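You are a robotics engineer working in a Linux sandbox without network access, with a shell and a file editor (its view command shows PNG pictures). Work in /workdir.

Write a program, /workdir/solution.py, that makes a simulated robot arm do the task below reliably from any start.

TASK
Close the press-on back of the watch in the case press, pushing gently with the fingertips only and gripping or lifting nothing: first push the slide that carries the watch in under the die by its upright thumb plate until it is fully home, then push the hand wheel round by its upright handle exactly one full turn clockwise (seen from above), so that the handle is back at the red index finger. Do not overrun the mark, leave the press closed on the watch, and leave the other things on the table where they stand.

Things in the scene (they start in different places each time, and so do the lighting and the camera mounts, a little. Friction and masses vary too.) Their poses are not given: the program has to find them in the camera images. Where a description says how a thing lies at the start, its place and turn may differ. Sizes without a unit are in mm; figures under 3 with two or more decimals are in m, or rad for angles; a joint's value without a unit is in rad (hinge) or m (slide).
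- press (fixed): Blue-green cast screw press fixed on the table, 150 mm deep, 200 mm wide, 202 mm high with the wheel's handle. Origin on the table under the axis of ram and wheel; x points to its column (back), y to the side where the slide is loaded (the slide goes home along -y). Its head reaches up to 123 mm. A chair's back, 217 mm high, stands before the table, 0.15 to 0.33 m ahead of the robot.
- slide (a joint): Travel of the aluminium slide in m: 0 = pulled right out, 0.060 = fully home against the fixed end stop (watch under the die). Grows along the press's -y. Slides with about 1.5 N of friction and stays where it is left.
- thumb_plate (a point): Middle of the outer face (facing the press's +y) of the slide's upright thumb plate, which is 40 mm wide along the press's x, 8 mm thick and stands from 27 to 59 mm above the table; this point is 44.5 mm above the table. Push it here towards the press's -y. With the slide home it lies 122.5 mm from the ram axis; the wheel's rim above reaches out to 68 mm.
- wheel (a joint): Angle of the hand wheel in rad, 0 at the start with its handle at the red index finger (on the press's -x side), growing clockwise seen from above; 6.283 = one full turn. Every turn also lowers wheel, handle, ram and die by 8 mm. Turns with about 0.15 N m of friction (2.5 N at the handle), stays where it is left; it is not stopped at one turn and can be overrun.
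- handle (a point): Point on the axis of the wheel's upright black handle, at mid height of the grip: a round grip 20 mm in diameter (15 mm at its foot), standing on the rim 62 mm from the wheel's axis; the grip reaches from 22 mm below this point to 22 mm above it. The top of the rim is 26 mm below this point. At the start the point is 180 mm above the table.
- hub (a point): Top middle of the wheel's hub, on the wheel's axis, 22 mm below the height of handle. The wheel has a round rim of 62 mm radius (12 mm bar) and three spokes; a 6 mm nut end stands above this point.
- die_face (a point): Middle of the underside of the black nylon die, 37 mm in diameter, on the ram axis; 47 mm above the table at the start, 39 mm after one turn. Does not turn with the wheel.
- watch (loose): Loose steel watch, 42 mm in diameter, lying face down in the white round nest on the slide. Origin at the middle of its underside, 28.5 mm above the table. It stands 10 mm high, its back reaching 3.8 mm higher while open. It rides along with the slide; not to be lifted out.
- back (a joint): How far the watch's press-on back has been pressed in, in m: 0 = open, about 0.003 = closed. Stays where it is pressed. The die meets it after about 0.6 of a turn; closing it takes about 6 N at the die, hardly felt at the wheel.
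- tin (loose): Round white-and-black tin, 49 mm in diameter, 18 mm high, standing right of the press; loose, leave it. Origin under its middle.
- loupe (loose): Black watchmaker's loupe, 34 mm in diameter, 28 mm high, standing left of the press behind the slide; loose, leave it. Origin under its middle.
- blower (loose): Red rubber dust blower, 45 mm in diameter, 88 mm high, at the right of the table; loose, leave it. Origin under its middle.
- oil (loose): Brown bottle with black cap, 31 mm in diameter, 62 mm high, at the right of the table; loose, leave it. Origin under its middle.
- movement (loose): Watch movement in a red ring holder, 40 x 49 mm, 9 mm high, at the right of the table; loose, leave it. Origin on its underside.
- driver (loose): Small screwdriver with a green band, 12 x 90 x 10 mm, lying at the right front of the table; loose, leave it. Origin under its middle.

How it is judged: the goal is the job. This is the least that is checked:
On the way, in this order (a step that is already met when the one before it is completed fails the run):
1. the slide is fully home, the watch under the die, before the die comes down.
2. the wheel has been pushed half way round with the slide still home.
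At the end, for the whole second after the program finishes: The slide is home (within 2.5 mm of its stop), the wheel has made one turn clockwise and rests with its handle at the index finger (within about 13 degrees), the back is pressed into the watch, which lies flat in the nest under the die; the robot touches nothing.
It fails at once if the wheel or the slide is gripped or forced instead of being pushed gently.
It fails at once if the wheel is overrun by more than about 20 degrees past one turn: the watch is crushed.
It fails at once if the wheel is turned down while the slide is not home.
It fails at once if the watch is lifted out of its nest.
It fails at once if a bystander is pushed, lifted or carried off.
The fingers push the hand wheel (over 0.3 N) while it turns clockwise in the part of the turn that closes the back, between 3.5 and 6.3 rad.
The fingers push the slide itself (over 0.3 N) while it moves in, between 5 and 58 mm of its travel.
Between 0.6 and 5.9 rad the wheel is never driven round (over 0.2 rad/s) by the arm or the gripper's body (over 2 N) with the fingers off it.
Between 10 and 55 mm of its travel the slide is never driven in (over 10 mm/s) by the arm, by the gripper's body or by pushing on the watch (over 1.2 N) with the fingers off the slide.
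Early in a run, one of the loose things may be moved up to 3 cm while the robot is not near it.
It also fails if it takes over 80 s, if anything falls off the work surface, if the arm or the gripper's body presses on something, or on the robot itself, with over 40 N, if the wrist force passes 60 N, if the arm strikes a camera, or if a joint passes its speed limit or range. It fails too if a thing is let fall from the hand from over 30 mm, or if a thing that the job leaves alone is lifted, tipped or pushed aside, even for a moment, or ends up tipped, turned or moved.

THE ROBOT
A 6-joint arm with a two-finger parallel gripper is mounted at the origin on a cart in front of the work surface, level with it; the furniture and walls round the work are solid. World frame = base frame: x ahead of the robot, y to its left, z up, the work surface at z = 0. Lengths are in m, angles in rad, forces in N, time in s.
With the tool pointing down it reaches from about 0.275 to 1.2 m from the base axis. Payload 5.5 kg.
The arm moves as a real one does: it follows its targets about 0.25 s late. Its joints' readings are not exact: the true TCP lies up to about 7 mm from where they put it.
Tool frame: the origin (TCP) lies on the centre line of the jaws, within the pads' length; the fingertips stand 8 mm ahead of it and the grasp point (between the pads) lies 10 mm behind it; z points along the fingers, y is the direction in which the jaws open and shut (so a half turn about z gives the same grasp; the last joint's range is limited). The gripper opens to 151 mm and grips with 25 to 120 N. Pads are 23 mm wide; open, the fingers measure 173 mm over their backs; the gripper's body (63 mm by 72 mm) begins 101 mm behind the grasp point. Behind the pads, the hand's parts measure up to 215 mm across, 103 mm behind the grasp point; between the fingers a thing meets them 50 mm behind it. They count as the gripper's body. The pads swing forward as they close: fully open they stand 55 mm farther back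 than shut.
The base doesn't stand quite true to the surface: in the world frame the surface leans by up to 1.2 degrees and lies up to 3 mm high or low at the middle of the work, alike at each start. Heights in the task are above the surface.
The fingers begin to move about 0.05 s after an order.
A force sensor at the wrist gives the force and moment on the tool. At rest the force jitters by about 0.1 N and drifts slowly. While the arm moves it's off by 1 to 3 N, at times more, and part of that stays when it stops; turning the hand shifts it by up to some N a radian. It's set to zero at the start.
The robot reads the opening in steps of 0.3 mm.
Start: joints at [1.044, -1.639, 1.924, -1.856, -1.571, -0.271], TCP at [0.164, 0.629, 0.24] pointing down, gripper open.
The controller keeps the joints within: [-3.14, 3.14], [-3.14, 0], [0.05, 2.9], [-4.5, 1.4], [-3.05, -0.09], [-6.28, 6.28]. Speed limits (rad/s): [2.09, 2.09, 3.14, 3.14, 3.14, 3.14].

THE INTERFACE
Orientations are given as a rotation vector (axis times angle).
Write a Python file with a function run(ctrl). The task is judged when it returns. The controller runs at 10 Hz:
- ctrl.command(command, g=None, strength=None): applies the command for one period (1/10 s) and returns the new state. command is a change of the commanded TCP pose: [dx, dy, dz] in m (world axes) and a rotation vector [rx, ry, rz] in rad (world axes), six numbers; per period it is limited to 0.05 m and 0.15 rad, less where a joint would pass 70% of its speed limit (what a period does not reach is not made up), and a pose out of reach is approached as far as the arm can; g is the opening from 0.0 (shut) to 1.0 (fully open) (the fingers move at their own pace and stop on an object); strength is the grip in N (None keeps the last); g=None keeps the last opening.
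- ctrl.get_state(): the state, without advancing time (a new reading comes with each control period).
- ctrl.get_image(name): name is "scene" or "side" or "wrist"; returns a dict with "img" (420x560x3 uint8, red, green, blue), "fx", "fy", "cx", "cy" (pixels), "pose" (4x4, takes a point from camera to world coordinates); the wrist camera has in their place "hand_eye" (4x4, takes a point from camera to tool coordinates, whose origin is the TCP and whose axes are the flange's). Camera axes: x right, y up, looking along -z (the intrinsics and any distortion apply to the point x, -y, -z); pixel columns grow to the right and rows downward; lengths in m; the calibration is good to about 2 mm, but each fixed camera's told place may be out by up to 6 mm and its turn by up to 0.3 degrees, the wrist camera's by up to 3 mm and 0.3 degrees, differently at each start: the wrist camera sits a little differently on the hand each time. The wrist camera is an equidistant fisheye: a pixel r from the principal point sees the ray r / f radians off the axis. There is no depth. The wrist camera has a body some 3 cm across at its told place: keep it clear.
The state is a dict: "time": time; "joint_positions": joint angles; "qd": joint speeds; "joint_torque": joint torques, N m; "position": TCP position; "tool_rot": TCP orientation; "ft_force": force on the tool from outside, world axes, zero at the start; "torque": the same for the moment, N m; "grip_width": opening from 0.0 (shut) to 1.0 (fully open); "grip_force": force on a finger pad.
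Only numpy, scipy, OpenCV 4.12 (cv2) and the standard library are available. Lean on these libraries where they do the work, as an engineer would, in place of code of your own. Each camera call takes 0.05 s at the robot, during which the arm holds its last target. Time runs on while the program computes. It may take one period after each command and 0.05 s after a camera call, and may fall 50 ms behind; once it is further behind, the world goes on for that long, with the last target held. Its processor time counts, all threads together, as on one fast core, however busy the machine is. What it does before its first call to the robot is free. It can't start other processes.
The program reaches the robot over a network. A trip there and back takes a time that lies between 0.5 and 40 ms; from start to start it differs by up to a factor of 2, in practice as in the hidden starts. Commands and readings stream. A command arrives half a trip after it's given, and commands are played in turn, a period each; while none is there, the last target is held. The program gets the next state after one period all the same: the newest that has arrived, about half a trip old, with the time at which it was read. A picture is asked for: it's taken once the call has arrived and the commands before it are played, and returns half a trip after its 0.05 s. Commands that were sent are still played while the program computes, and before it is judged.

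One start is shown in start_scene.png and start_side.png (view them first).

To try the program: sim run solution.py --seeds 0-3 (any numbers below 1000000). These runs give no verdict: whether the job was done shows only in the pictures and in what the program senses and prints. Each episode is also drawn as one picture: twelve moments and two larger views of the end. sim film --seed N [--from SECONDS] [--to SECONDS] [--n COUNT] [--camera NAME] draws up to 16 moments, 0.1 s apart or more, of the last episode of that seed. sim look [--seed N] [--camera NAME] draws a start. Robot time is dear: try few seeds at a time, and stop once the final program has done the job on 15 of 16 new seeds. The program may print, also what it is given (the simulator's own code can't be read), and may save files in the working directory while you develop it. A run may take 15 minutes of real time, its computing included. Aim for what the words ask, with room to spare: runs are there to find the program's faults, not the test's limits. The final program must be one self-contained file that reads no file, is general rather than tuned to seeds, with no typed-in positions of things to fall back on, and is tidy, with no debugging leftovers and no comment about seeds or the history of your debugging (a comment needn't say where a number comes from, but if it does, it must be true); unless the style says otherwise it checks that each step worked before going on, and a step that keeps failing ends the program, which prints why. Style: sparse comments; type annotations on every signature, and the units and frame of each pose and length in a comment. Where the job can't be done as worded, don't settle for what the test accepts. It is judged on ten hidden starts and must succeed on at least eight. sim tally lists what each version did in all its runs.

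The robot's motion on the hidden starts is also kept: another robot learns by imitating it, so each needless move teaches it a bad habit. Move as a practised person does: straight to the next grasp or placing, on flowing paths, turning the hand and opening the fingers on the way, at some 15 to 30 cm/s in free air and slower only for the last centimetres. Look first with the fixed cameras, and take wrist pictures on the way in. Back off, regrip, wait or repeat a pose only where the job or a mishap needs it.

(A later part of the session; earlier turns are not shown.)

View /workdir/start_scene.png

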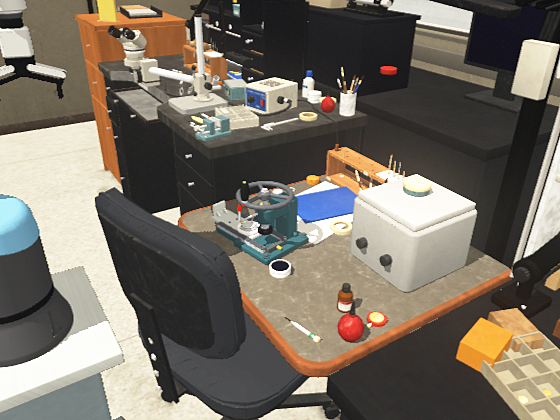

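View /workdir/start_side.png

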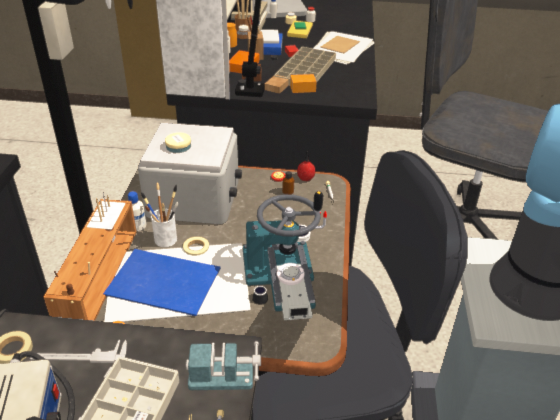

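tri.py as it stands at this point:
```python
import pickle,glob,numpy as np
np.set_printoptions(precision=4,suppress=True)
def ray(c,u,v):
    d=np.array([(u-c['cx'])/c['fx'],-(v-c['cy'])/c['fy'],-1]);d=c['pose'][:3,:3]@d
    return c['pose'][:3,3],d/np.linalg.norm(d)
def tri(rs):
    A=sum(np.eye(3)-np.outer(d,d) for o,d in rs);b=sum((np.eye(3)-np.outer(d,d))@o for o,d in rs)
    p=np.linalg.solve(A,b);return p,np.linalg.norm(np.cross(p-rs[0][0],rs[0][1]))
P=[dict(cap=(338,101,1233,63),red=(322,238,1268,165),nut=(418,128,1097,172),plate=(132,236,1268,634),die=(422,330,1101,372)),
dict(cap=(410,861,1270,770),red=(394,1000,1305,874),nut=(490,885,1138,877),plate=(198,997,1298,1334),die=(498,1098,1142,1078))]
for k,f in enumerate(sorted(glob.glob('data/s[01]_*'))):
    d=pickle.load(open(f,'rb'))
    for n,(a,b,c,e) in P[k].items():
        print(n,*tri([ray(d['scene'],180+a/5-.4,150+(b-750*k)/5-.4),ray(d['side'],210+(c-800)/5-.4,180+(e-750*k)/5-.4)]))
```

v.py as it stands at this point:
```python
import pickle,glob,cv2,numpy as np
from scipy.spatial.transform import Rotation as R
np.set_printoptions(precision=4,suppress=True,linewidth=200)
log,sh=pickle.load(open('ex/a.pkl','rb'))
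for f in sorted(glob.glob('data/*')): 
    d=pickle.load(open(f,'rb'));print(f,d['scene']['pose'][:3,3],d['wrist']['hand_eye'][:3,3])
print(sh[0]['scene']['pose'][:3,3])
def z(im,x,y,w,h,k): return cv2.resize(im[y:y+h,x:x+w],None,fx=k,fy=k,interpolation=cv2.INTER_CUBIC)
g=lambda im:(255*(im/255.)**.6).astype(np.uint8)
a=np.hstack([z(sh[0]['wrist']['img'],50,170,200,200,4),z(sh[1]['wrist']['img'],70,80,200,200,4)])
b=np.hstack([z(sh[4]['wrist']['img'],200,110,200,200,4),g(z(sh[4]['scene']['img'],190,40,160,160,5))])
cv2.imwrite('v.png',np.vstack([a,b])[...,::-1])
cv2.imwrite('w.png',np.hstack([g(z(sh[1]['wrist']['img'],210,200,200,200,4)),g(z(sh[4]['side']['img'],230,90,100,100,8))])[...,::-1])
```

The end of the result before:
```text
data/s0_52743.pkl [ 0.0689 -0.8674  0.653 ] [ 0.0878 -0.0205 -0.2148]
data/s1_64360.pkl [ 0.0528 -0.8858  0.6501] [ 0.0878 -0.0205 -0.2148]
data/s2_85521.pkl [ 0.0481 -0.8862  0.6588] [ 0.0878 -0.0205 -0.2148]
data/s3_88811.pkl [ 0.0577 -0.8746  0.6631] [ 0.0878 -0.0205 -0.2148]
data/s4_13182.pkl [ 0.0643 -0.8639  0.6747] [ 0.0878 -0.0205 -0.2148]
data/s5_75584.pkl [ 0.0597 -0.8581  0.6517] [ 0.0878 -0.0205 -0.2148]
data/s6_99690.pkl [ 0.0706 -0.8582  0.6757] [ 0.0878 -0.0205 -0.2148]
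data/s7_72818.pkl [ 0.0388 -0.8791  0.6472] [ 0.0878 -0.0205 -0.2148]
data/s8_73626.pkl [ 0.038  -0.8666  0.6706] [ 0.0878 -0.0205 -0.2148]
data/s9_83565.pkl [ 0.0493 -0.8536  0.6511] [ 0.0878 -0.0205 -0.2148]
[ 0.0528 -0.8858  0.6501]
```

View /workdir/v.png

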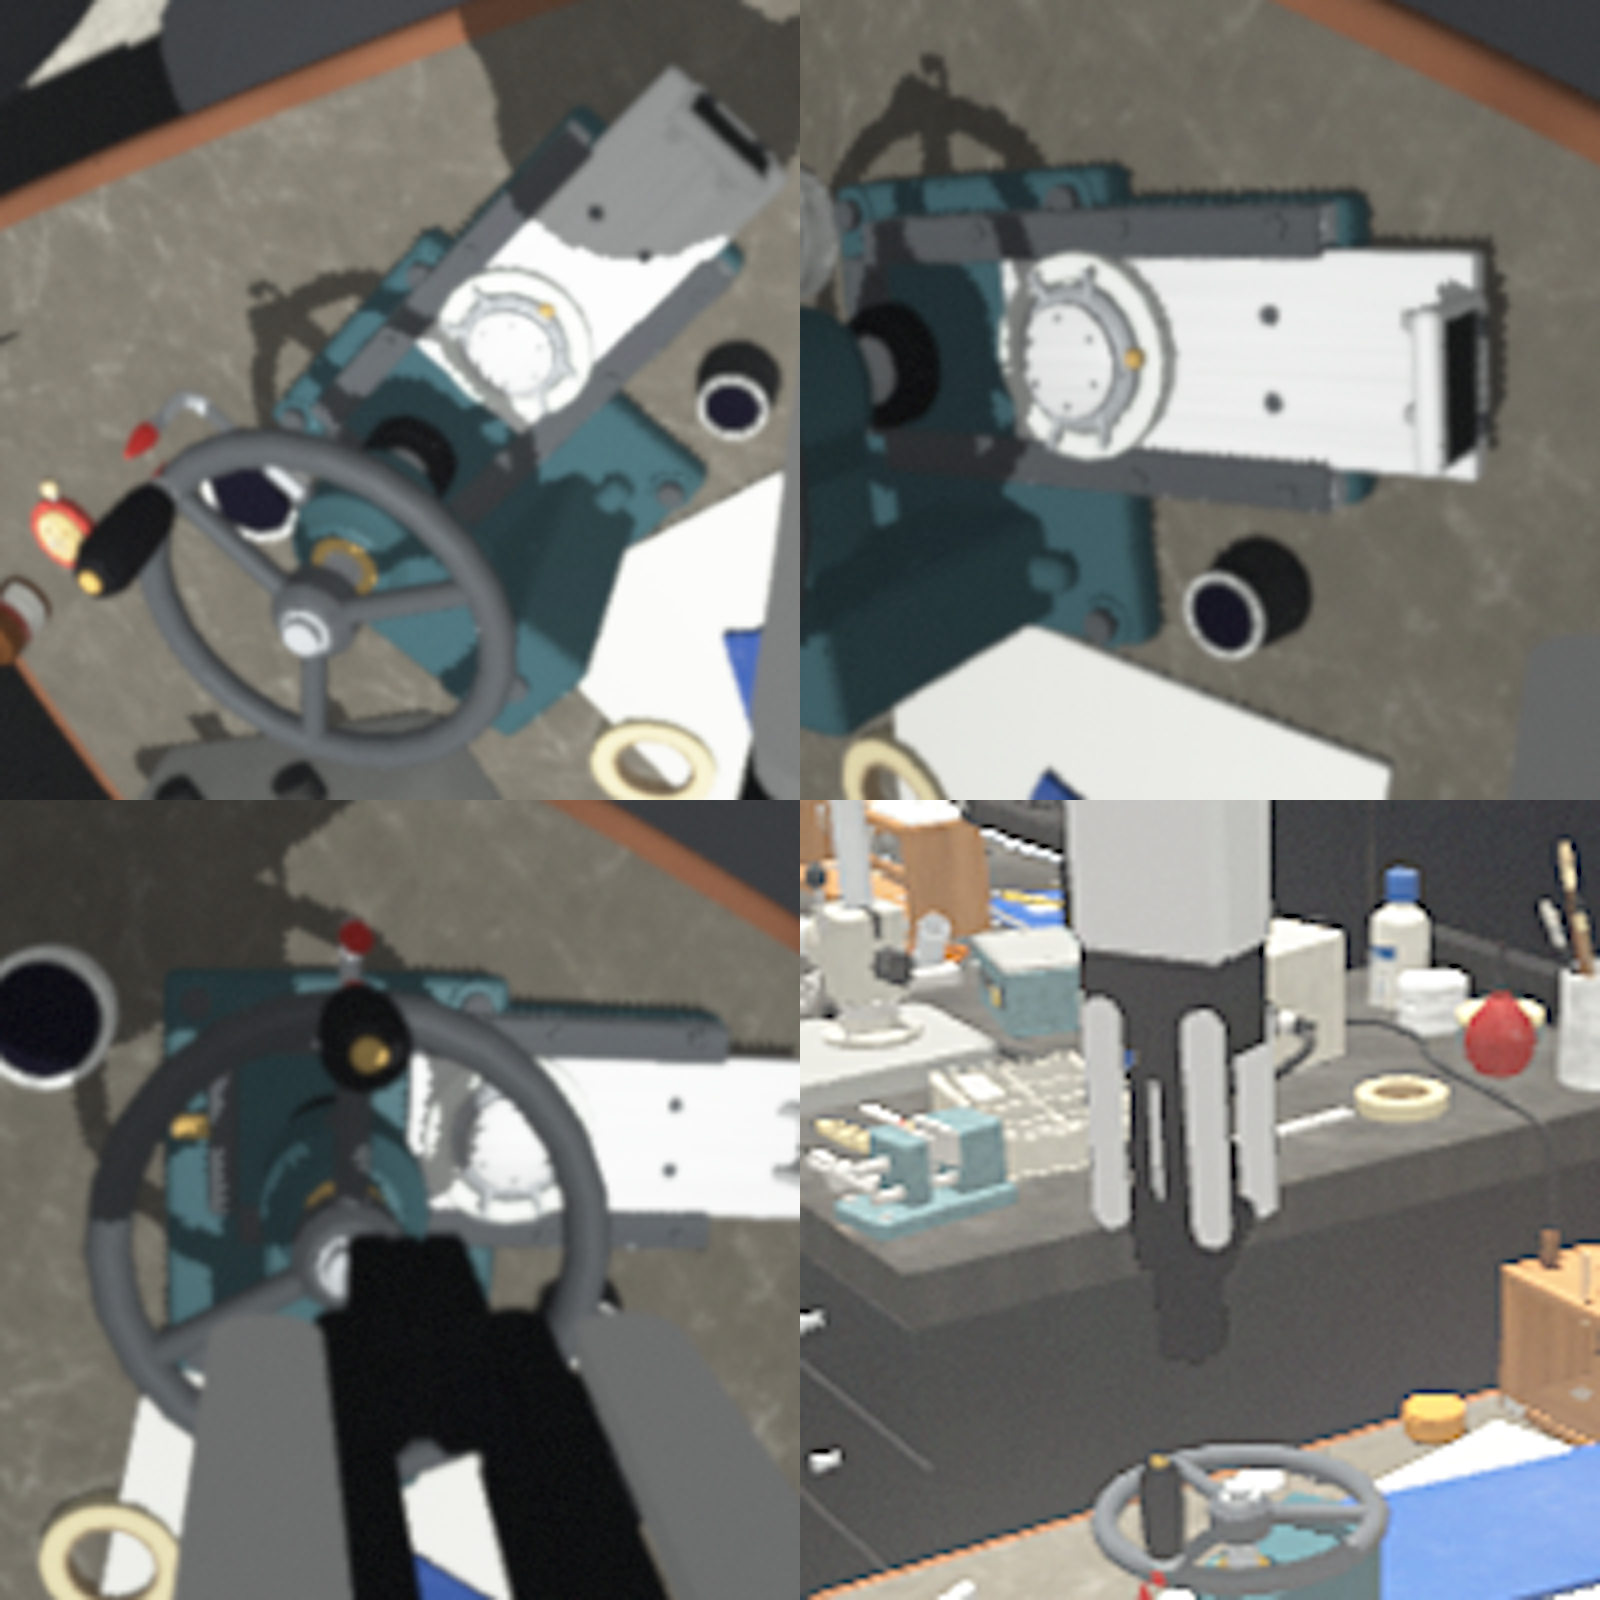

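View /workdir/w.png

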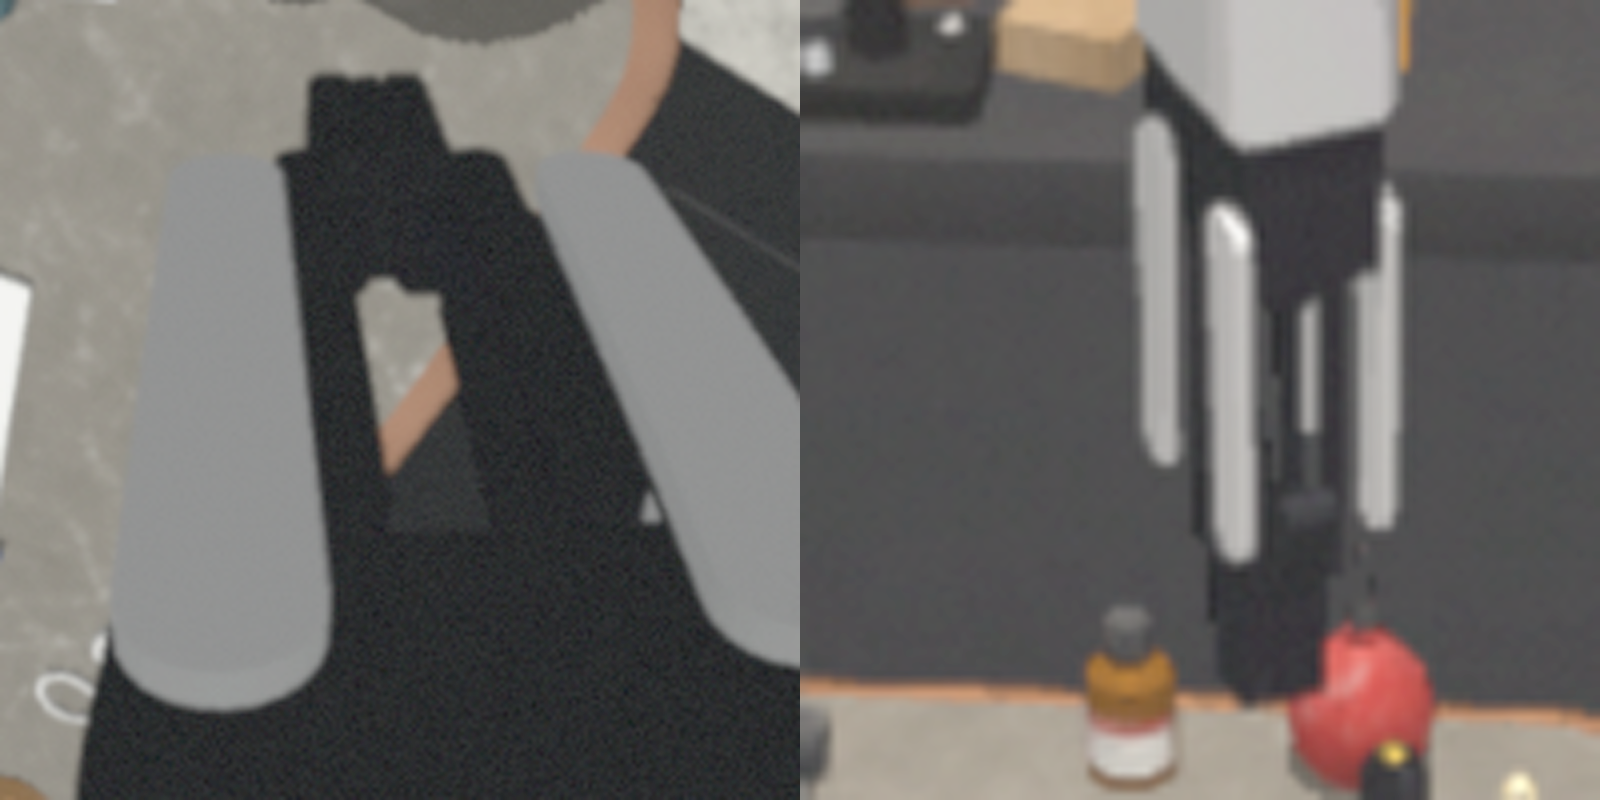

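```bash
cd /workdir; cat > m.py <<'E'
import pickle,glob,cv2,numpy as np
from scipy.spatial.transform import Rotation as R
from tri import tri,ray
log,sh=pickle.load(open('ex/a.pkl','rb'))
def wpose(d):
    T=np.eye(4);T[:3,:3]=R.from_rotvec(d['state']['tool_rot']).as_matrix();T[:3,3]=d['state']['position'];return T@d['wrist']['hand_eye']
def wray(d,u,v,T=None):
    c=d['wrist'];x=(u-c['cx'])/c['fx'];y=(v-c['cy'])/c['fy'];r=np.hypot(x,y);T=wpose(d) if T is None else T
    return T[:3,3],T[:3,:3]@np.array([x/r*np.sin(r),-y/r*np.sin(r),-np.cos(r)])
a=lambda x,y:wray(sh[0],50+x/4-.375,170+y/4-.375)
b=lambda x,y:wray(sh[1],70+(x-800)/4-.375,80+y/4-.375)
c=lambda x,y:wray(sh[4],200+x/4-.375,110+(y-800)/4-.375)
L=dict(cap=[a(90,582),c(368,1054)],red=[a(142,438),c(356,937)],h1=[a(596,213),b(1269,315),c(676,1105)],h2=[a(644,256),b(1273,403),c(669,1170)],pad=[a(731,133),b(1461,386)],nut=[a(301,635),wray(sh[3],69,179)],crown=[a(546,310),b(1133,358)])
P={k:tri(v) for k,v in L.items()}
print()
for k in P:print(k,*P[k])
mid=(P['h1'][0]+P['h2'][0])/2; o=P['nut'][0]; yaw=np.arctan2(*(mid-o)[1::-1])-np.pi/2;print(np.degrees(yaw))
for k in P:print(k,R.from_euler('z',-yaw).apply(P[k][0]-[o[0],o[1],0]))
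# finger outline on the plane x=+11.5mm of the tool
for n,(x,y) in dict(tipL=(311,77),tipR=(418,77),rootL=(308,152),rootR=(446,152),shL=(277,157),shR=(503,155)).items():
    o,d=wray(sh[1],210+x/4-.375,200+y/4-.375,sh[1]['wrist']['hand_eye'])
    print(n,o+d*(.0115-o[0])/d[0], o+d*(.008-o[2])/d[2])
d=sh[3]
for n,(p,q) in dict(vice=((774,112),(1335-1120,365)),chairL=((660,178),(1530-1120,330))).items():
    print(n,tri([ray(d['scene'],p[0]-560,p[1]),ray(d['side'],*q)]))
E
python3 m.py | tail -n +11
```

```text

cap [ 0.5051 -0.0664  0.2134] 0.0002881779277775624
red [ 0.4899 -0.0735  0.1524] 6.931889439559754e-06
h1 [0.4981 0.065  0.0361] 0.001957127924588369
h2 [0.5196 0.0755 0.0359] 0.0018984947848951768
pad [0.4817 0.1257 0.0527] 0.0018577808611198216
nut [ 0.5518 -0.0265  0.1879] 0.0006496659106563997
crown [0.5285 0.0315 0.038 ] 0.00155615249995186
23.93134777453731
cap [-0.0589 -0.0175  0.2134]
red [-0.0756 -0.0179  0.1524]
h1 [-0.0119  0.1054  0.0361]
h2 [0.0119 0.1063 0.0359]
pad [-0.0023  0.1675  0.0527]
nut [0.     0.     0.1879]
crown [0.0023 0.0624 0.038 ]
tipL [ 0.0115 -0.0097 -0.0032] [ 0.0075 -0.0092  0.008 ]
tipR [ 0.0115  0.0089 -0.0032] [0.0075 0.0105 0.008 ]
rootL [ 0.0115 -0.0116 -0.0362] [-0.0074 -0.0095  0.008 ]
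rootR [ 0.0115  0.0091 -0.0364] [-0.0075  0.0165  0.008 ]
shL [ 0.0115 -0.0163 -0.0381] [-0.0084 -0.0152  0.008 ]
shR [ 0.0115  0.0177 -0.0377] [-0.0082  0.0275  0.008 ]
vice (array([0.6108, 0.4096, 0.1923]), np.float64(0.006398776321652388))
chairL (array([0.2657, 0.2757, 0.1384]), np.float64(0.029543379525344117))
```

```bash
cd /workdir; cat > v.py <<'E'
import pickle,glob,cv2,numpy as np
d=pickle.load(open(glob.glob('data/s1_*')[0],'rb'))
def proj(c,P):
    q=(np.array(P)-c['pose'][:3,3])@c['pose'][:3,:3];return np.c_[c['cx']+c['fx']*q[:,0]/-q[:,2],c['cy']-c['fy']*q[:,1]/-q[:,2]]
g=lambda im:(255*(im/255.)**.6).astype(np.uint8)
cv2.imwrite('v.png',np.hstack([cv2.resize(g(d['scene']['img'])[:,:400],None,fx=2,fy=2),cv2.resize(g(d['side']['img'])[:,120:],None,fx=2,fy=2)])[...,::-1])
E
python3 v.py
```

View /workdir/v.png

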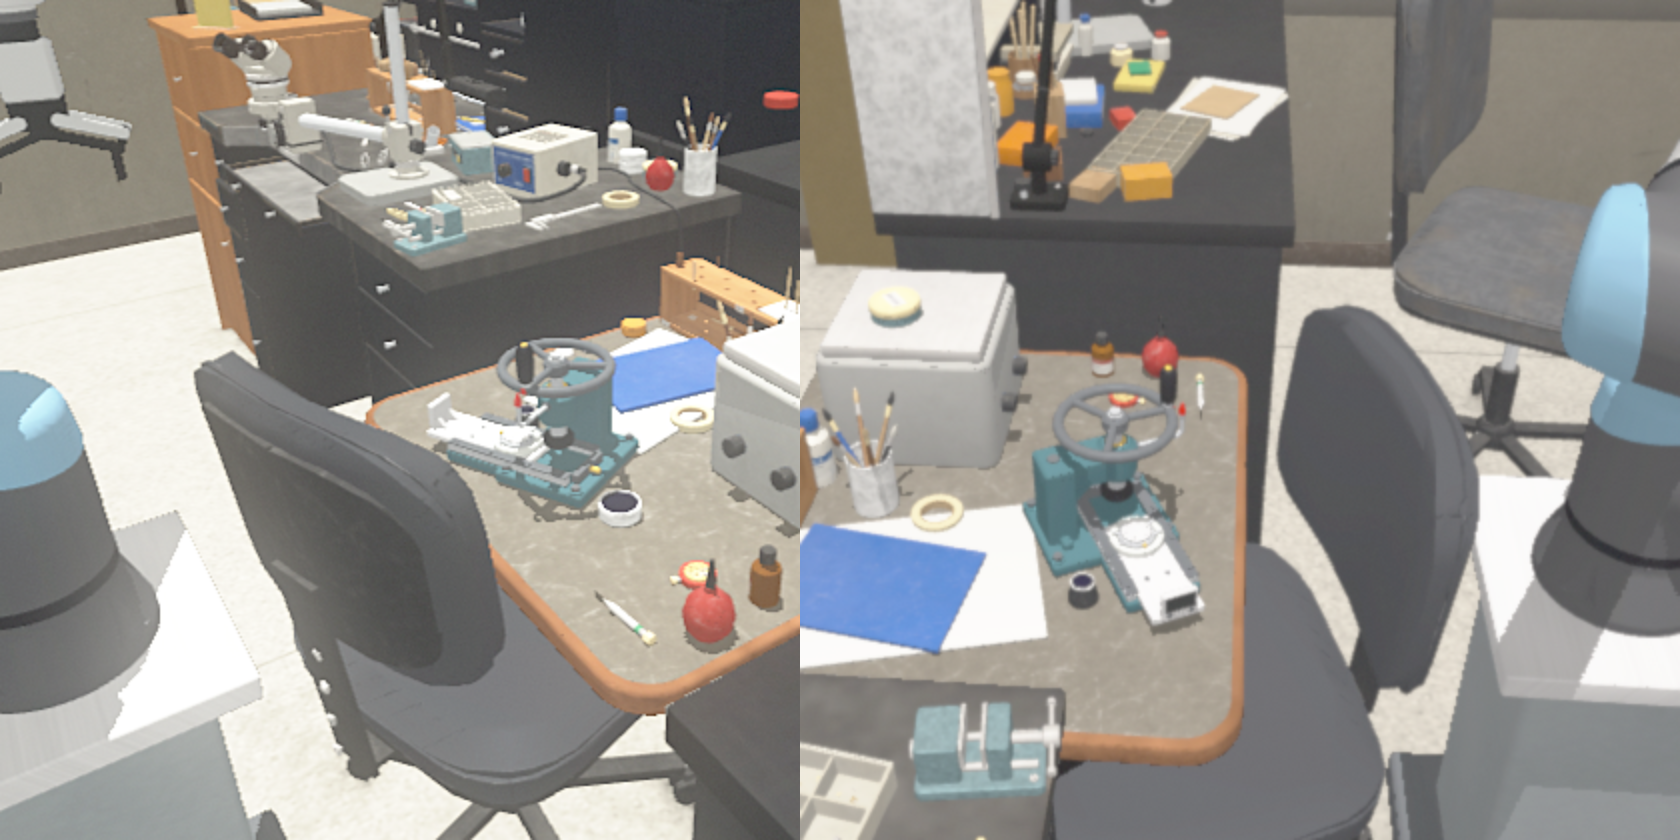

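```bash
cd /workdir; cat > m2.py <<'E'
from tri import *
d=pickle.load(open(glob.glob('data/s1_*')[0],'rb'))
print()
for n,(a,b,c,e) in dict(corner=(425,268,1063,690),chair=(215,362,1450,570),cleaner=(718,350,1003,345)).items():
    print(n,tri([ray(d['scene'],a/2,b/2),ray(d['side'],120+(c-800)/2,e/2)]))
o,v=ray(d['scene'],215/2,362/2);print(o+v*(.2-o[2])/v[2])
E
python3 m2.py | tail -5
cat > per.py <<'E'
from __future__ import annotations

from dataclasses import dataclass
from typing import Any

import cv2
import numpy as np
from scipy.optimize import least_squares
from scipy.spatial.transform import Rotation

Array = np.ndarray
cv2.setNumThreads(1)

@dataclass(frozen=True)
class Mark:
    """A small spot that stands out from its surroundings."""
    colour: str
    point: tuple[float, float, float]  # m, press frame, at the start
    size: float  # m across

CAP = Mark("brass", (-0.062, 0.0, 0.202), 0.008)
INDEX = Mark("red", (-0.080, 0.0, 0.142), 0.010)
NUT = Mark("light", (0.0, 0.0, 0.163), 0.012)
HOLES = (Mark("dark", (-0.012, 0.122, 0.027), 0.005), Mark("dark", (0.012, 0.122, 0.027), 0.005))
PAD = Mark("dark", (0.0, 0.1825, 0.0445), 0.022)
PATCHES = (
    ("teal", (0.075, 0.0, 0.08)), ("teal", (0.075, 0.0, 0.04)), ("teal", (0.04, 0.0, 0.10)), ("teal", (0.0, 0.0, 0.095)),
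    ("light", (0.0, 0.10, 0.027)), ("light", (0.0, 0.14, 0.027)), ("light", (0.0, 0.06, 0.04)),
    ("dark", (-0.062, 0.0, 0.183)), ("dark", (0.0, 0.0, 0.05)))

@dataclass
class View:
    image: Array  # RGB
    focal: Array  # px
    centre: Array  # px
    pose: Array  # 4x4 camera to world, m
    fisheye: bool

    def project(self, points: Array) -> Array:
        """Pixels of world points (m)."""
        local = (points - self.pose[:3, 3]) @ self.pose[:3, :3] * (1, -1, -1)
        if self.fisheye:
            off_axis = np.maximum(np.linalg.norm(local[..., :2], axis=-1, keepdims=True), 1e-9)
            return self.centre + self.focal * local[..., :2] / off_axis * np.arctan2(off_axis, local[..., 2:])
        return self.centre + self.focal * local[..., :2] / local[..., 2:]

    def scale(self, point: Array) -> float:
        """Pixels per m at a world point (m)."""
        return float(self.focal[0] / np.linalg.norm(point - self.pose[:3, 3]))

def make_view(shot, pose, fisheye):
    return View(shot["img"], np.array([shot["fx"], shot["fy"]]), np.array([shot["cx"], shot["cy"]]), np.array(pose), fisheye)

def to_world(press: Array, points: Any) -> Array:
    return Rotation.from_euler("z", press[3]).apply(points) + press[:3]

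def colour_map(image: Array, colour: str) -> Array:
    red, green, blue = cv2.split(image.astype(np.float32))
    grey = (red + green + blue) / 3
    if colour == "red":
        return (red - np.maximum(green, blue)) / (red + 30)
    if colour == "brass":
        return 1.5*(np.minimum(red, green) - blue) / (green + 60)
    if colour == "teal":
        return 3 * (np.minimum(green, blue) - red - np.abs(green - blue)) / (green + 30)
    return np.log(grey + 30) * (1 if colour == "light" else -1)

def spot_map(image: Array, colour: str, size: float) -> Array:
    width = 2 * int(0.75 * size + 1) + 1
    raw = cv2.GaussianBlur(colour_map(image, colour), (0, 0), max(0.6, size / 8))
    return cv2.morphologyEx(raw, cv2.MORPH_TOPHAT, np.ones((width, width), np.uint8))

def search_press(views):
    step = 0.004
    xs, ys = np.arange(0.2, 1.0, step), np.arange(-0.5, 0.5, step)
    ground = np.stack(np.meshgrid(xs, ys), axis=-1)
    middle = np.array([xs.mean(), ys.mean(), 0.1])
    def from_above(view, evidence, z):
        px = view.project(np.dstack([ground, np.full(ground.shape[:2], z)])).astype(np.float32)
        return cv2.remap(evidence, px, None, cv2.INTER_LINEAR)
    layers = []
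    for mark in (CAP, INDEX, NUT, PAD):
        layer = 0
        for view in views:
            spots = spot_map(view.image, mark.colour, mark.size * view.scale(middle))
            spots = cv2.GaussianBlur(cv2.dilate(np.minimum(spots / 0.5, 1), np.ones((5, 5))), (0, 0), 1.5)
            layer += from_above(view, spots, mark.point[2])
        layers.append((mark.point, layer))
    maps=[]
    for view in views:
        light = colour_map(view.image, "light"); light -= cv2.blur(light, (61,61))
        maps.append({k:cv2.GaussianBlur(np.clip(v,0,.7),(0,0),1.5) for k,v in dict(teal=colour_map(view.image,"teal"),light=light,dark=-light).items()})
    for colour, point in PATCHES:
        layers.append((point, sum(from_above(v, m[colour], point[2]) for v,m in zip(views,maps))))
    best = (-1,None)
    allb=[]
    for yaw in np.radians(np.arange(-180, 180, 3)):
        offsets = np.rint(Rotation.from_euler("z", yaw).apply([p for p,_ in layers]) / step).astype(int)
        total = sum(np.roll(layer, (-dy, -dx), axis=(0, 1)) for (_, layer), (dx, dy, _) in zip(layers, offsets))
        _, score, _, (i, j) = cv2.minMaxLoc(total)
        allb.append((score,np.array([xs[i], ys[j], 0.0, yaw])))
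    best=max(allb,key=lambda b:b[0])
    print('score',round(best[0],2),'other',round(max(b[0] for b in allb if abs(b[1][3]-best[1][3])>.4),2),end=' ')
    return best[1]
E
cat > t.py <<'E'
from per import *
import pickle,glob,time
np.set_printoptions(precision=4,suppress=True,linewidth=200)
rows=[]
for f in sorted(glob.glob('data/*')):
    d=pickle.load(open(f,'rb'));vs=[make_view(d[n],d[n]['pose'],False) for n in('scene','side')]
    t=time.time();p=search_press(vs);print(p,time.time()-t)
    r=[]
    for v in vs:
        c=v.project(to_world(p,[0,.05,.1])).astype(int);x,y=c-70
        im=cv2.resize(v.image[y:y+140,x:x+140],None,fx=3,fy=3,interpolation=cv2.INTER_CUBIC)
        for q in [m.point for m in (CAP,INDEX,NUT,PAD,*HOLES)]+[q for _,q in PATCHES]:
            cv2.circle(im,tuple(((v.project(to_world(p,q))-(x,y))*3+1).astype(int).tolist()),2,(255,0,255),-1)
        r.append(im)
    rows.append(np.hstack(r))
cv2.imwrite('v.png',np.hstack([np.vstack(rows[:5]),np.vstack(rows[5:10])])[...,::-1])
E
python3 t.py
```

View /workdir/v.png

```text

corner (array([0.5663, 0.3372, 0.1553]), np.float64(0.0067342942392166))
chair (array([0.2331, 0.1876, 0.1688]), np.float64(0.0031291647421799462))
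cleaner (array([ 0.6997, -0.1446,  0.1675]), np.float64(0.00839553312916834))
[0.2242 0.1169 0.2   ]
score 17.19 other 11.69 [0.568  0.008  0.     0.4189] 0.10667252540588379
score 15.7 other 11.45 [ 0.56   -0.028   0.      0.4712] 0.10277342796325684
score 17.1 other 12.3 [ 0.536  -0.032   0.      0.3142] 0.10371923446655273
score 17.45 other 12.82 [ 0.536  -0.04    0.      0.2094] 0.10570716857910156
score 15.98 other 10.95 [ 0.552  -0.024   0.      0.5236] 0.10384631156921387
score 18.12 other 13.82 [ 0.556  -0.084   0.      0.1047] 0.10782790184020996
score 16.01 other 11.16 [0.568  0.02   0.     0.4189] 0.1173093318939209
score 16.4 other 12.57 [ 0.552  -0.052   0.      0.3665] 0.11431026458740234
score 14.0 other 10.58 [0.556  0.004  0.     0.3142] 0.11025524139404297
score 16.09 other 12.3 [ 0.588  -0.048   0.      0.3142] 0.1060187816619873
```

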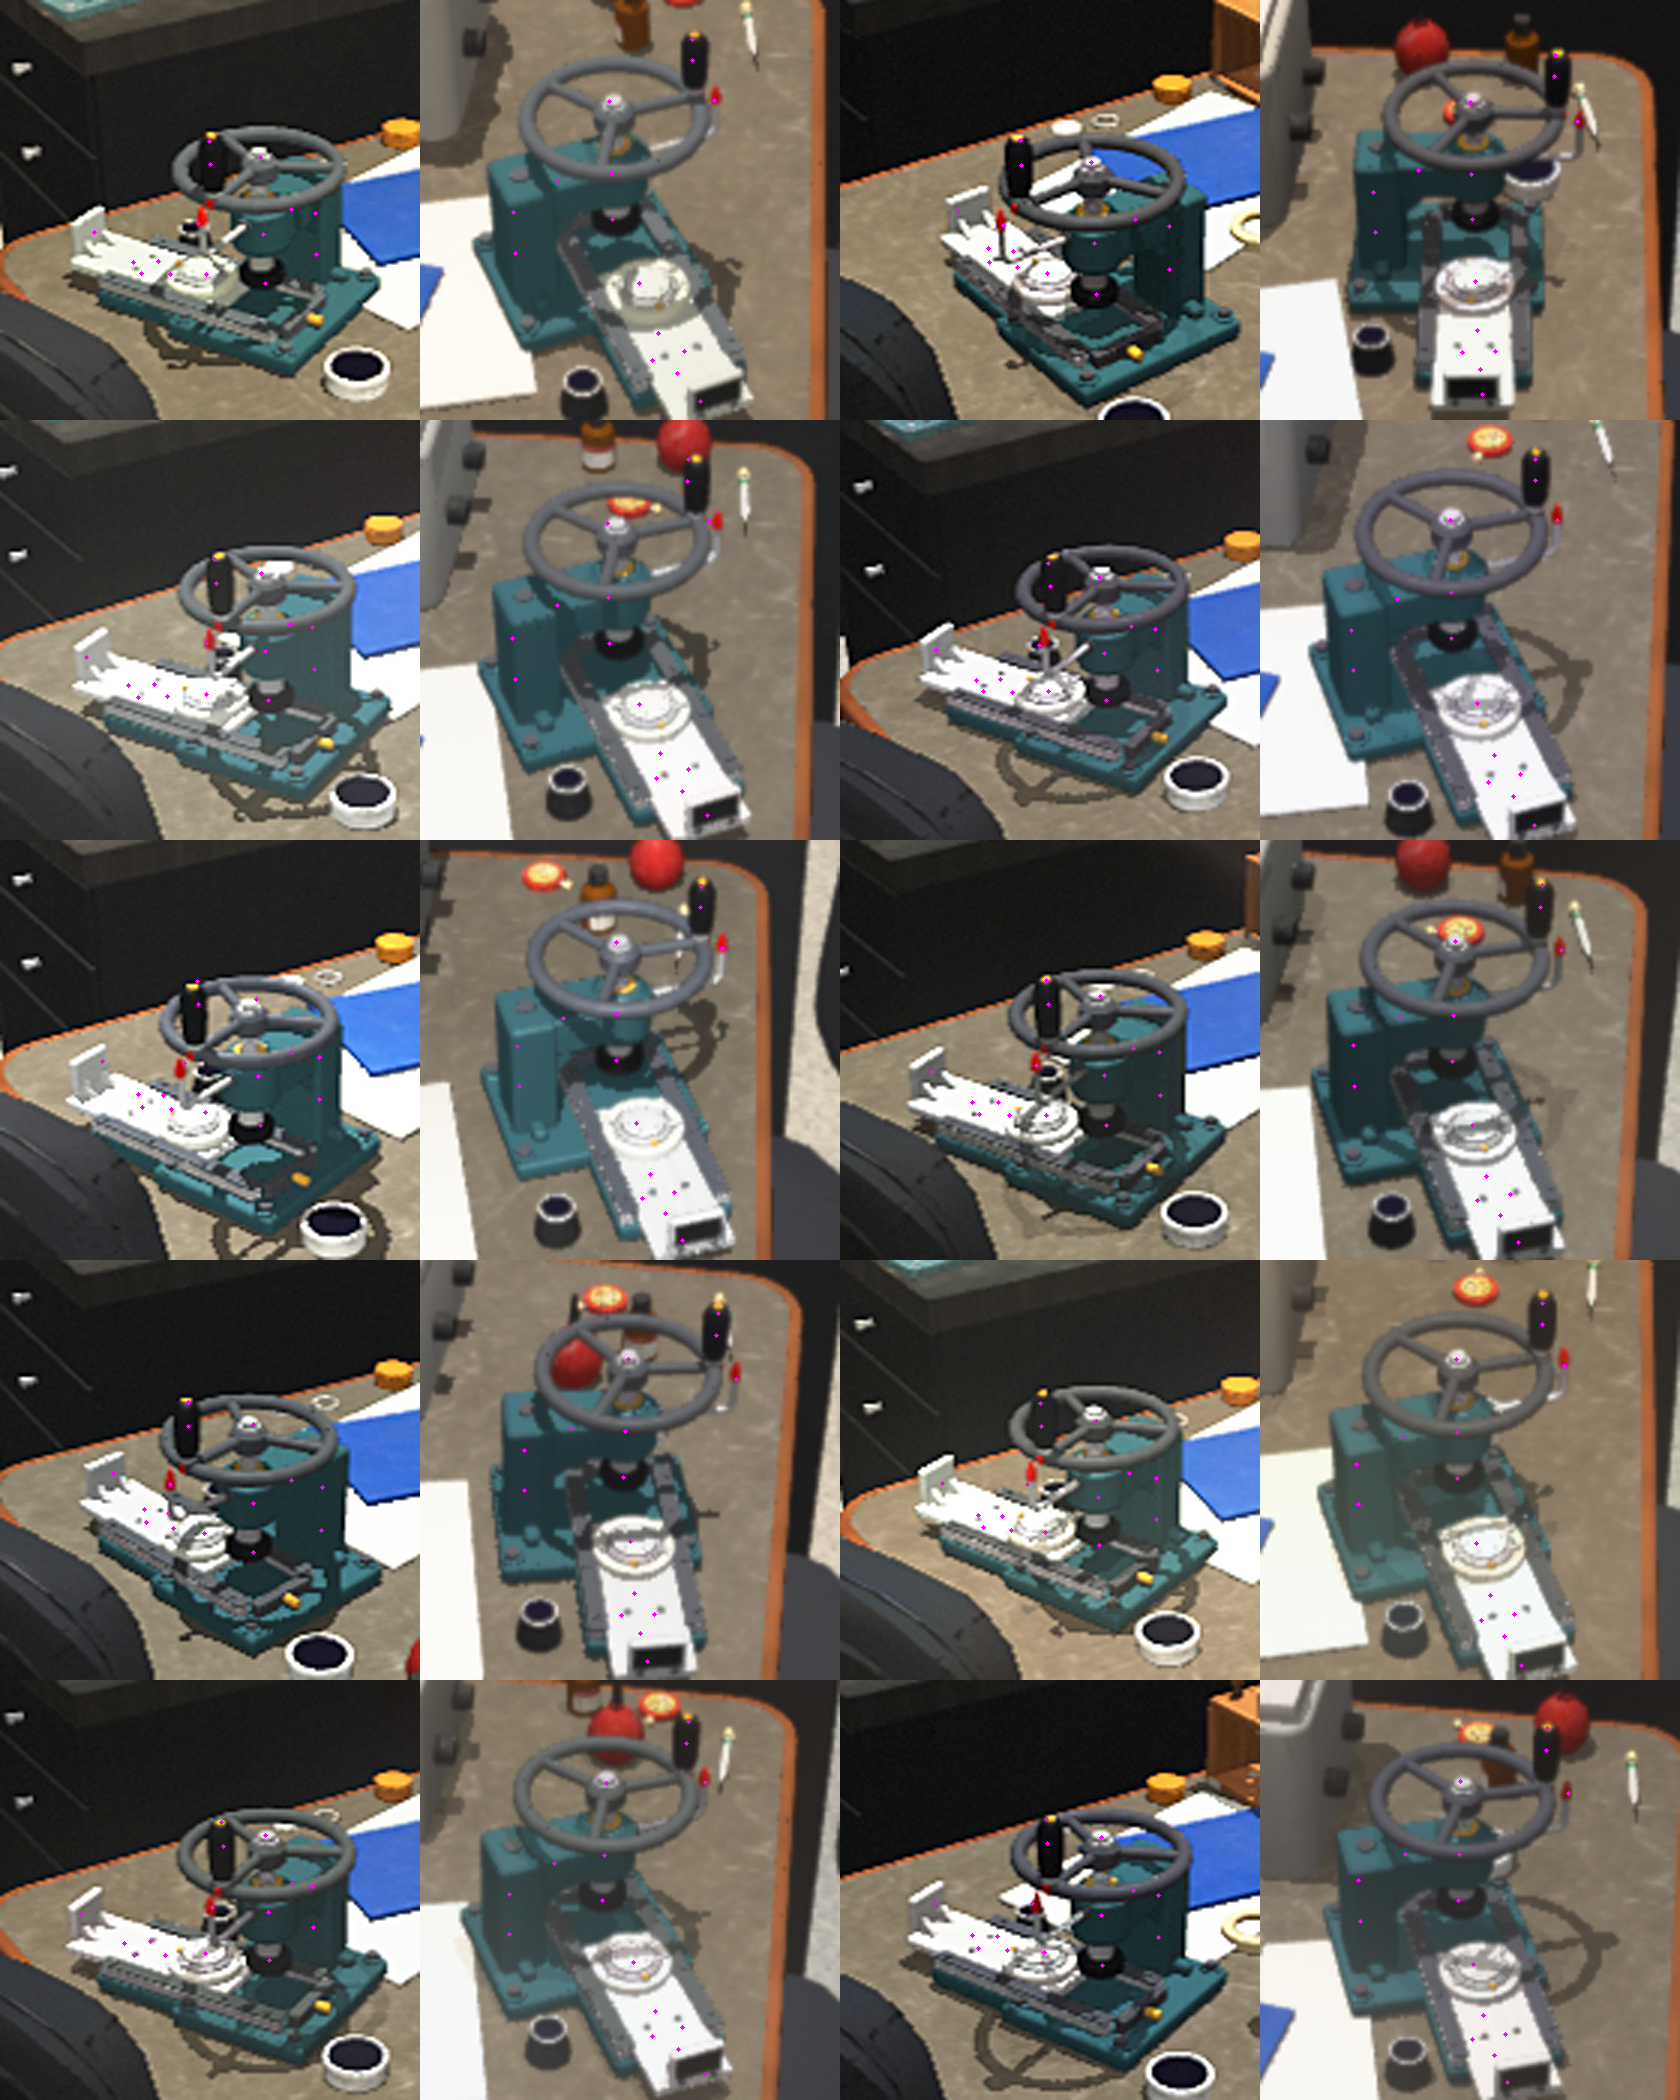

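```bash
cd /workdir; cat >> per.py <<'E'

def to_world(press: Array, points: Any) -> Array:
    return Rotation.from_euler("zyx", [press[3],*(press[4:] if len(press)>4 else (0,0))]).apply(points) + press[:3]

def spot_patch(view, mark, point, reach):
    size = mark.size * view.scale(point)
    half = reach + int(2 * size) + 3
    patch = cv2.getRectSubPix(view.image, (2 * half + 1,) * 2, tuple(view.project(point).tolist()))
    return spot_map(patch, mark.colour, size), half, size

def sight(view, press, marks, slack, play):
    """Find the marks near where the press pose puts them; slack (m) is shared by all, play (m) each mark's own."""
    points = to_world(press, [m.point for m in marks])
    pixels = view.project(points)
    scale = view.scale(points.mean(axis=0))
    reach, own = int(slack * scale) + 1, int(play * scale) + 1
    h, w = view.image.shape[:2]
    found = []
    items = [(m, px, *spot_patch(view, m, p, reach + own)) for m, p, px in zip(marks, points, pixels) if 5 < px[0] < w - 5 and 5 < px[1] < h - 5]
    if not items: return []
    votes = 0
    for m, px, spots, half, size in items:
        v = np.minimum(cv2.GaussianBlur(spots, (0, 0), max(size / 4,.5)), 0.4)
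        v = cv2.GaussianBlur(cv2.dilate(v, np.ones((own + 1 | 1,) * 2)), (0, 0), own/2)
        votes = votes + v[half - reach:half + reach + 1, half - reach:half + reach + 1]
    shift = np.array(cv2.minMaxLoc(votes)[3]) - reach
    for m, px, spots, half, size in items:
        x, y = half + shift - own
        _, peak, _, (i, j) = cv2.minMaxLoc(spots[y:y + 2 * own + 1, x:x + 2 * own + 1])
        _, labels, stats, _ = cv2.connectedComponentsWithStats((spots > 0.5 * peak).astype(np.uint8))
        label = labels[y + j, x + i]
        if peak < 0.15 or stats[label, 2:4].max() > 1.8 * size + 2:
            continue
        mo = cv2.moments((spots - .4*peak) * (labels == label))
        found.append((view, m, px + np.array([mo["m10"], mo["m01"]]) / mo["m00"] - half))
    return found

def fit(press, sights):
    views = list({id(s[0]): s[0] for s in sights}.values())
    groups = [(v, np.array([m.point for u, m, _ in sights if u is v]), np.array([p for u, _, p in sights if u is v])) for v in views]
    def res(x):
        shifts = x[6:].reshape(-1, 3)
        out = [x[4:6] / 0.01, x[2:3] / 0.02]
        for (v, pts, px), s in zip(groups, shifts):
            out += [(v.project(to_world(x[:6], pts) + s) - px).ravel() / 0.7, s / (0.001 if v.fisheye else 0.006)]
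        return np.concatenate(out)
    r = least_squares(res, np.r_[press, np.zeros(3 * len(views))], loss="soft_l1", x_scale=0.01, ftol=1e-4)
    fit.shifts={id(v):s for v,s in zip(views,r.x[6:].reshape(-1,3))}
    return r.x[:6]
STOP = Mark("brass", (0.0, -0.055, 0.022), 0.010)
E
cat > t2.py <<'E'
from per import *
import pickle,glob,time
np.set_printoptions(precision=4,suppress=True,linewidth=200)
def wview(d):
    T=np.eye(4);T[:3,:3]=Rotation.from_rotvec(d['state']['tool_rot']).as_matrix();T[:3,3]=d['state']['position'];return make_view(d['wrist'],T@d['wrist']['hand_eye'],True)
NM={CAP:'cap',INDEX:'idx',NUT:'nut',PAD:'pad',HOLES[0]:'h0',HOLES[1]:'h1',STOP:'stop'}
eps=[]
for k,f in enumerate(sorted(glob.glob('data/*'))):
    d=pickle.load(open(f,'rb'));vs=[make_view(d[n],d[n]['pose'],False) for n in('scene','side')]
    p=np.r_[search_press(vs),0,0]
    t=time.time()
    for play in (.008,.006):
        S=sight(vs[0],p,(CAP,INDEX,NUT,STOP),.012,play)+sight(vs[1],p,(CAP,INDEX,NUT,PAD,*HOLES),.012,play)
        p=fit(p,S)
    if k==1:
        for d in pickle.load(open('ex/a.pkl','rb'))[1]:
            S+=sight(wview(d),p,(CAP,INDEX,NUT,STOP,*HOLES),.014,.004);p=fit(p,S);print(p)
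    print(p,time.time()-t)
    print('   ',[(NM[m],*(v.project(to_world(p,m.point)+fit.shifts[id(v)])-px).round(1).tolist()) for v,m,px in S])
    eps.append((p,S))
# bundle
marks=list(NM);views=[v for p,S in eps for v in {id(s[0]):s[0] for s in S}.values()];vi={id(v):i for i,v in enumerate(views)}
M0=np.array([m.point for m in marks]);sig=np.array([[1e-4,1e-4,.001],[.01,1e-4,.01],[1e-4,1e-4,.003],[1e-4,.002,.002],[.01,.01,.002],[.01,.01,.002],[.02,.02,.02]])
def res(x):
    M=x[:21].reshape(-1,3);P=x[21:81].reshape(-1,6);sh=x[81:].reshape(-1,3)
    o=[((M-M0)/sig).ravel(),((P[:,4:]-P[:,4:].mean(0))/.004).ravel(),P[:,4:].mean(0)/.02,[(M[4,0]+M[5,0])/2e-4]]+[s/(.001 if v.fisheye else .005) for s,v in zip(sh,views)]
    for p,(_,S) in zip(P,eps):
        W=to_world(p,M)
        o+=[(v.project(W[marks.index(m)]+sh[vi[id(v)]])-px)/.4 for v,m,px in S]
    return np.concatenate(o)
r=least_squares(res,np.r_[M0.ravel(),np.ravel([p for p,_ in eps]),np.zeros(3*len(views))],loss='soft_l1',x_scale=.01,max_nfev=40)
for m,q in zip(marks,r.x[:21].reshape(-1,3)):print(NM[m],q)
print(r.x[21:81].reshape(-1,6),np.median(abs(r.fun)))
E
python3 t2.py
```

```text
score 17.19 other 11.69 [0.5689 0.0142 0.002  0.4776 0.0004 0.0067] 0.017942428588867188
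    [('cap', 0.1, -0.4), ('idx', -0.6, 1.1), ('nut', -0.3, -1.5), ('stop', 2.5, 0.7), ('cap', -0.2, -0.1), ('idx', 0.1, -0.3), ('nut', -0.2, -0.1), ('pad', -0.1, 0.2), ('h0', 0.0, 0.2), ('h1', 0.3, 0.2)]
score 15.7 other 11.45 [ 0.5632 -0.0406  0.0063  0.4664  0.0007  0.0104]
[ 0.5638 -0.0384  0.0054  0.4644  0.002   0.0161]
[ 0.5639 -0.0376  0.0054  0.4643  0.002   0.0174]
[ 0.564  -0.0377  0.0055  0.4636 -0.0014  0.0146]
[ 0.5633 -0.0381  0.0062  0.4581 -0.0024  0.006 ]
[ 0.5633 -0.0381  0.0062  0.4581 -0.0024  0.006 ] 0.16088461875915527
    [('cap', -0.0, -0.5), ('idx', -0.6, 0.8), ('stop', 2.8, -0.1), ('cap', 0.5, 0.2), ('idx', 0.5, -0.4), ('nut', 0.3, -1.3), ('pad', -1.0, 0.2), ('h0', -0.3, 0.2), ('h1', -0.3, 0.1), ('cap', 0.9, -0.4), ('idx', 0.0, -0.3), ('nut', -0.8, 0.3), ('h0', 0.4, -0.1), ('h1', 0.3, 0.1), ('nut', -0.3, 0.1), ('h0', 0.1, -0.1), ('h1', 0.1, -0.2), ('h0', 0.0, 0.1), ('h1', -0.0, -0.4), ('cap', 0.6, 0.8), ('idx', -0.1, -0.1), ('nut', -0.8, -0.0), ('h0', 0.1, -0.2), ('h1', 0.1, -0.3), ('cap', -1.2, 0.1), ('idx', -0.6, -0.1), ('nut', 4.6, 1.0), ('stop', -4.4, -0.4), ('h0', 0.6, -0.0), ('h1', 0.5, -0.2)]
score 17.1 other 12.3 [ 0.533  -0.0327 -0.004   0.3717 -0.0004  0.0084] 0.018534183502197266
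    [('cap', -0.3, -0.1), ('idx', -0.2, -0.2), ('stop', 1.8, 0.4), ('cap', -0.3, -0.1), ('idx', 0.0, -0.2), ('nut', -0.1, -1.4), ('pad', -0.2, 0.4), ('h0', 0.2, 0.2), ('h1', 0.4, 0.4)]
score 17.45 other 12.82 [ 0.5368 -0.0331  0.0025  0.2497 -0.0002  0.0063] 0.015317678451538086
    [('cap', -0.1, -0.2), ('idx', -0.3, -0.0), ('nut', -0.3, -0.5), ('stop', 2.0, 1.6), ('cap', -0.1, 0.3), ('idx', 0.4, -0.0), ('nut', -0.5, -0.3), ('pad', 0.0, -0.3), ('h0', 0.1, 0.2), ('h1', 0.1, 0.2)]
score 15.98 other 10.95 [ 0.5537 -0.0276 -0.0015  0.5038  0.0012  0.0074] 0.016610383987426758
    [('cap', 0.0, -0.6), ('idx', -0.8, 1.0), ('stop', 2.3, 0.0), ('cap', -0.1, -0.1), ('idx', 0.0, -0.3), ('nut', -0.5, -0.8), ('pad', -0.3, 0.4), ('h0', 0.4, 0.3), ('h1', 0.4, 0.2)]
score 18.12 other 13.82 [ 0.5562 -0.082   0.0011  0.0568 -0.0012  0.0078] 0.020418405532836914
    [('cap', -0.2, -0.2), ('idx', -0.5, -0.3), ('stop', 1.6, 0.8), ('cap', -0.0, 0.1), ('idx', 0.4, -0.6), ('nut', -0.4, 0.1), ('pad', 0.2, -0.1), ('h0', -0.2, 0.2), ('h1', -0.1, 0.3)]
score 16.01 other 11.16 [ 0.5713  0.0226  0.0023  0.4398 -0.001   0.0064] 0.01573014259338379
    [('cap', -0.0, -0.3), ('idx', -0.8, 1.0), ('nut', -0.0, -1.4), ('stop', 2.1, 0.5), ('cap', -0.4, 0.0), ('idx', 0.0, -0.3), ('nut', -0.1, -0.3), ('pad', -0.3, 0.1), ('h0', 0.3, 0.1), ('h1', 0.3, 0.5)]
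score 16.4 other 12.57 [ 0.5531 -0.0446  0.0016  0.4072 -0.0008  0.0095] 0.018275976181030273
    [('cap', -0.4, -0.2), ('idx', -0.3, -0.2), ('stop', 2.6, 0.5), ('cap', -0.2, 0.0), ('idx', 0.0, -0.2), ('pad', 0.1, -0.1), ('h0', 0.1, 0.3), ('h1', 0.0, 0.1)]
score 14.0 other 10.58 [0.5578 0.0127 0.0058 0.3821 0.     0.0058] 0.01911640167236328
    [('cap', -0.1, -0.1), ('idx', -0.3, 0.2), ('nut', -0.3, -1.6), ('stop', 2.0, 1.5), ('cap', -0.2, 0.1), ('idx', 0.0, 0.0), ('nut', -0.2, -0.6), ('pad', -0.2, 0.0), ('h0', 0.1, 0.2), ('h1', 0.5, 0.1)]
score 16.09 other 12.3 [ 0.5884 -0.047  -0.0025  0.3822 -0.0002  0.0115] 0.015394449234008789
    [('cap', -0.5, 0.3), ('idx', -0.1, -0.7), ('stop', 1.5, 0.5), ('cap', -0.2, -0.2), ('idx', 0.1, -0.6), ('nut', -0.1, -0.3), ('pad', -0.0, 0.2), ('h0', 0.1, 0.4), ('h1', 0.1, 0.3)]
cap [-0.062   0.      0.2019]
idx [-0.0786  0.      0.1419]
nut [ 0.    -0.     0.161]
pad [-0.      0.184   0.0475]
h0 [-0.012   0.1199  0.0267]
h1 [0.012  0.1202 0.0269]
stop [ 0.0014 -0.0478  0.0233]
[[ 0.5666  0.0139  0.0042  0.4673  0.0068  0.0072]
 [ 0.5602 -0.0366  0.0098  0.4493  0.0056  0.0055]
 [ 0.5295 -0.0368 -0.0012  0.361   0.0066  0.0068]
 [ 0.5347 -0.0324  0.0059  0.2429  0.0047  0.0072]
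 [ 0.5509 -0.0301  0.0005  0.493   0.0073  0.007 ]
 [ 0.5529 -0.084   0.0038  0.0477  0.0063  0.0068]
 [ 0.5686  0.0213  0.0052  0.4298  0.0051  0.0066]
 [ 0.5506 -0.0455  0.0029  0.3951  0.0079  0.0073]
 [ 0.5561  0.0136  0.0085  0.3734  0.0051  0.0067]
 [ 0.585  -0.0509  0.0001  0.3713  0.006   0.0068]] 0.2507259409821927
```

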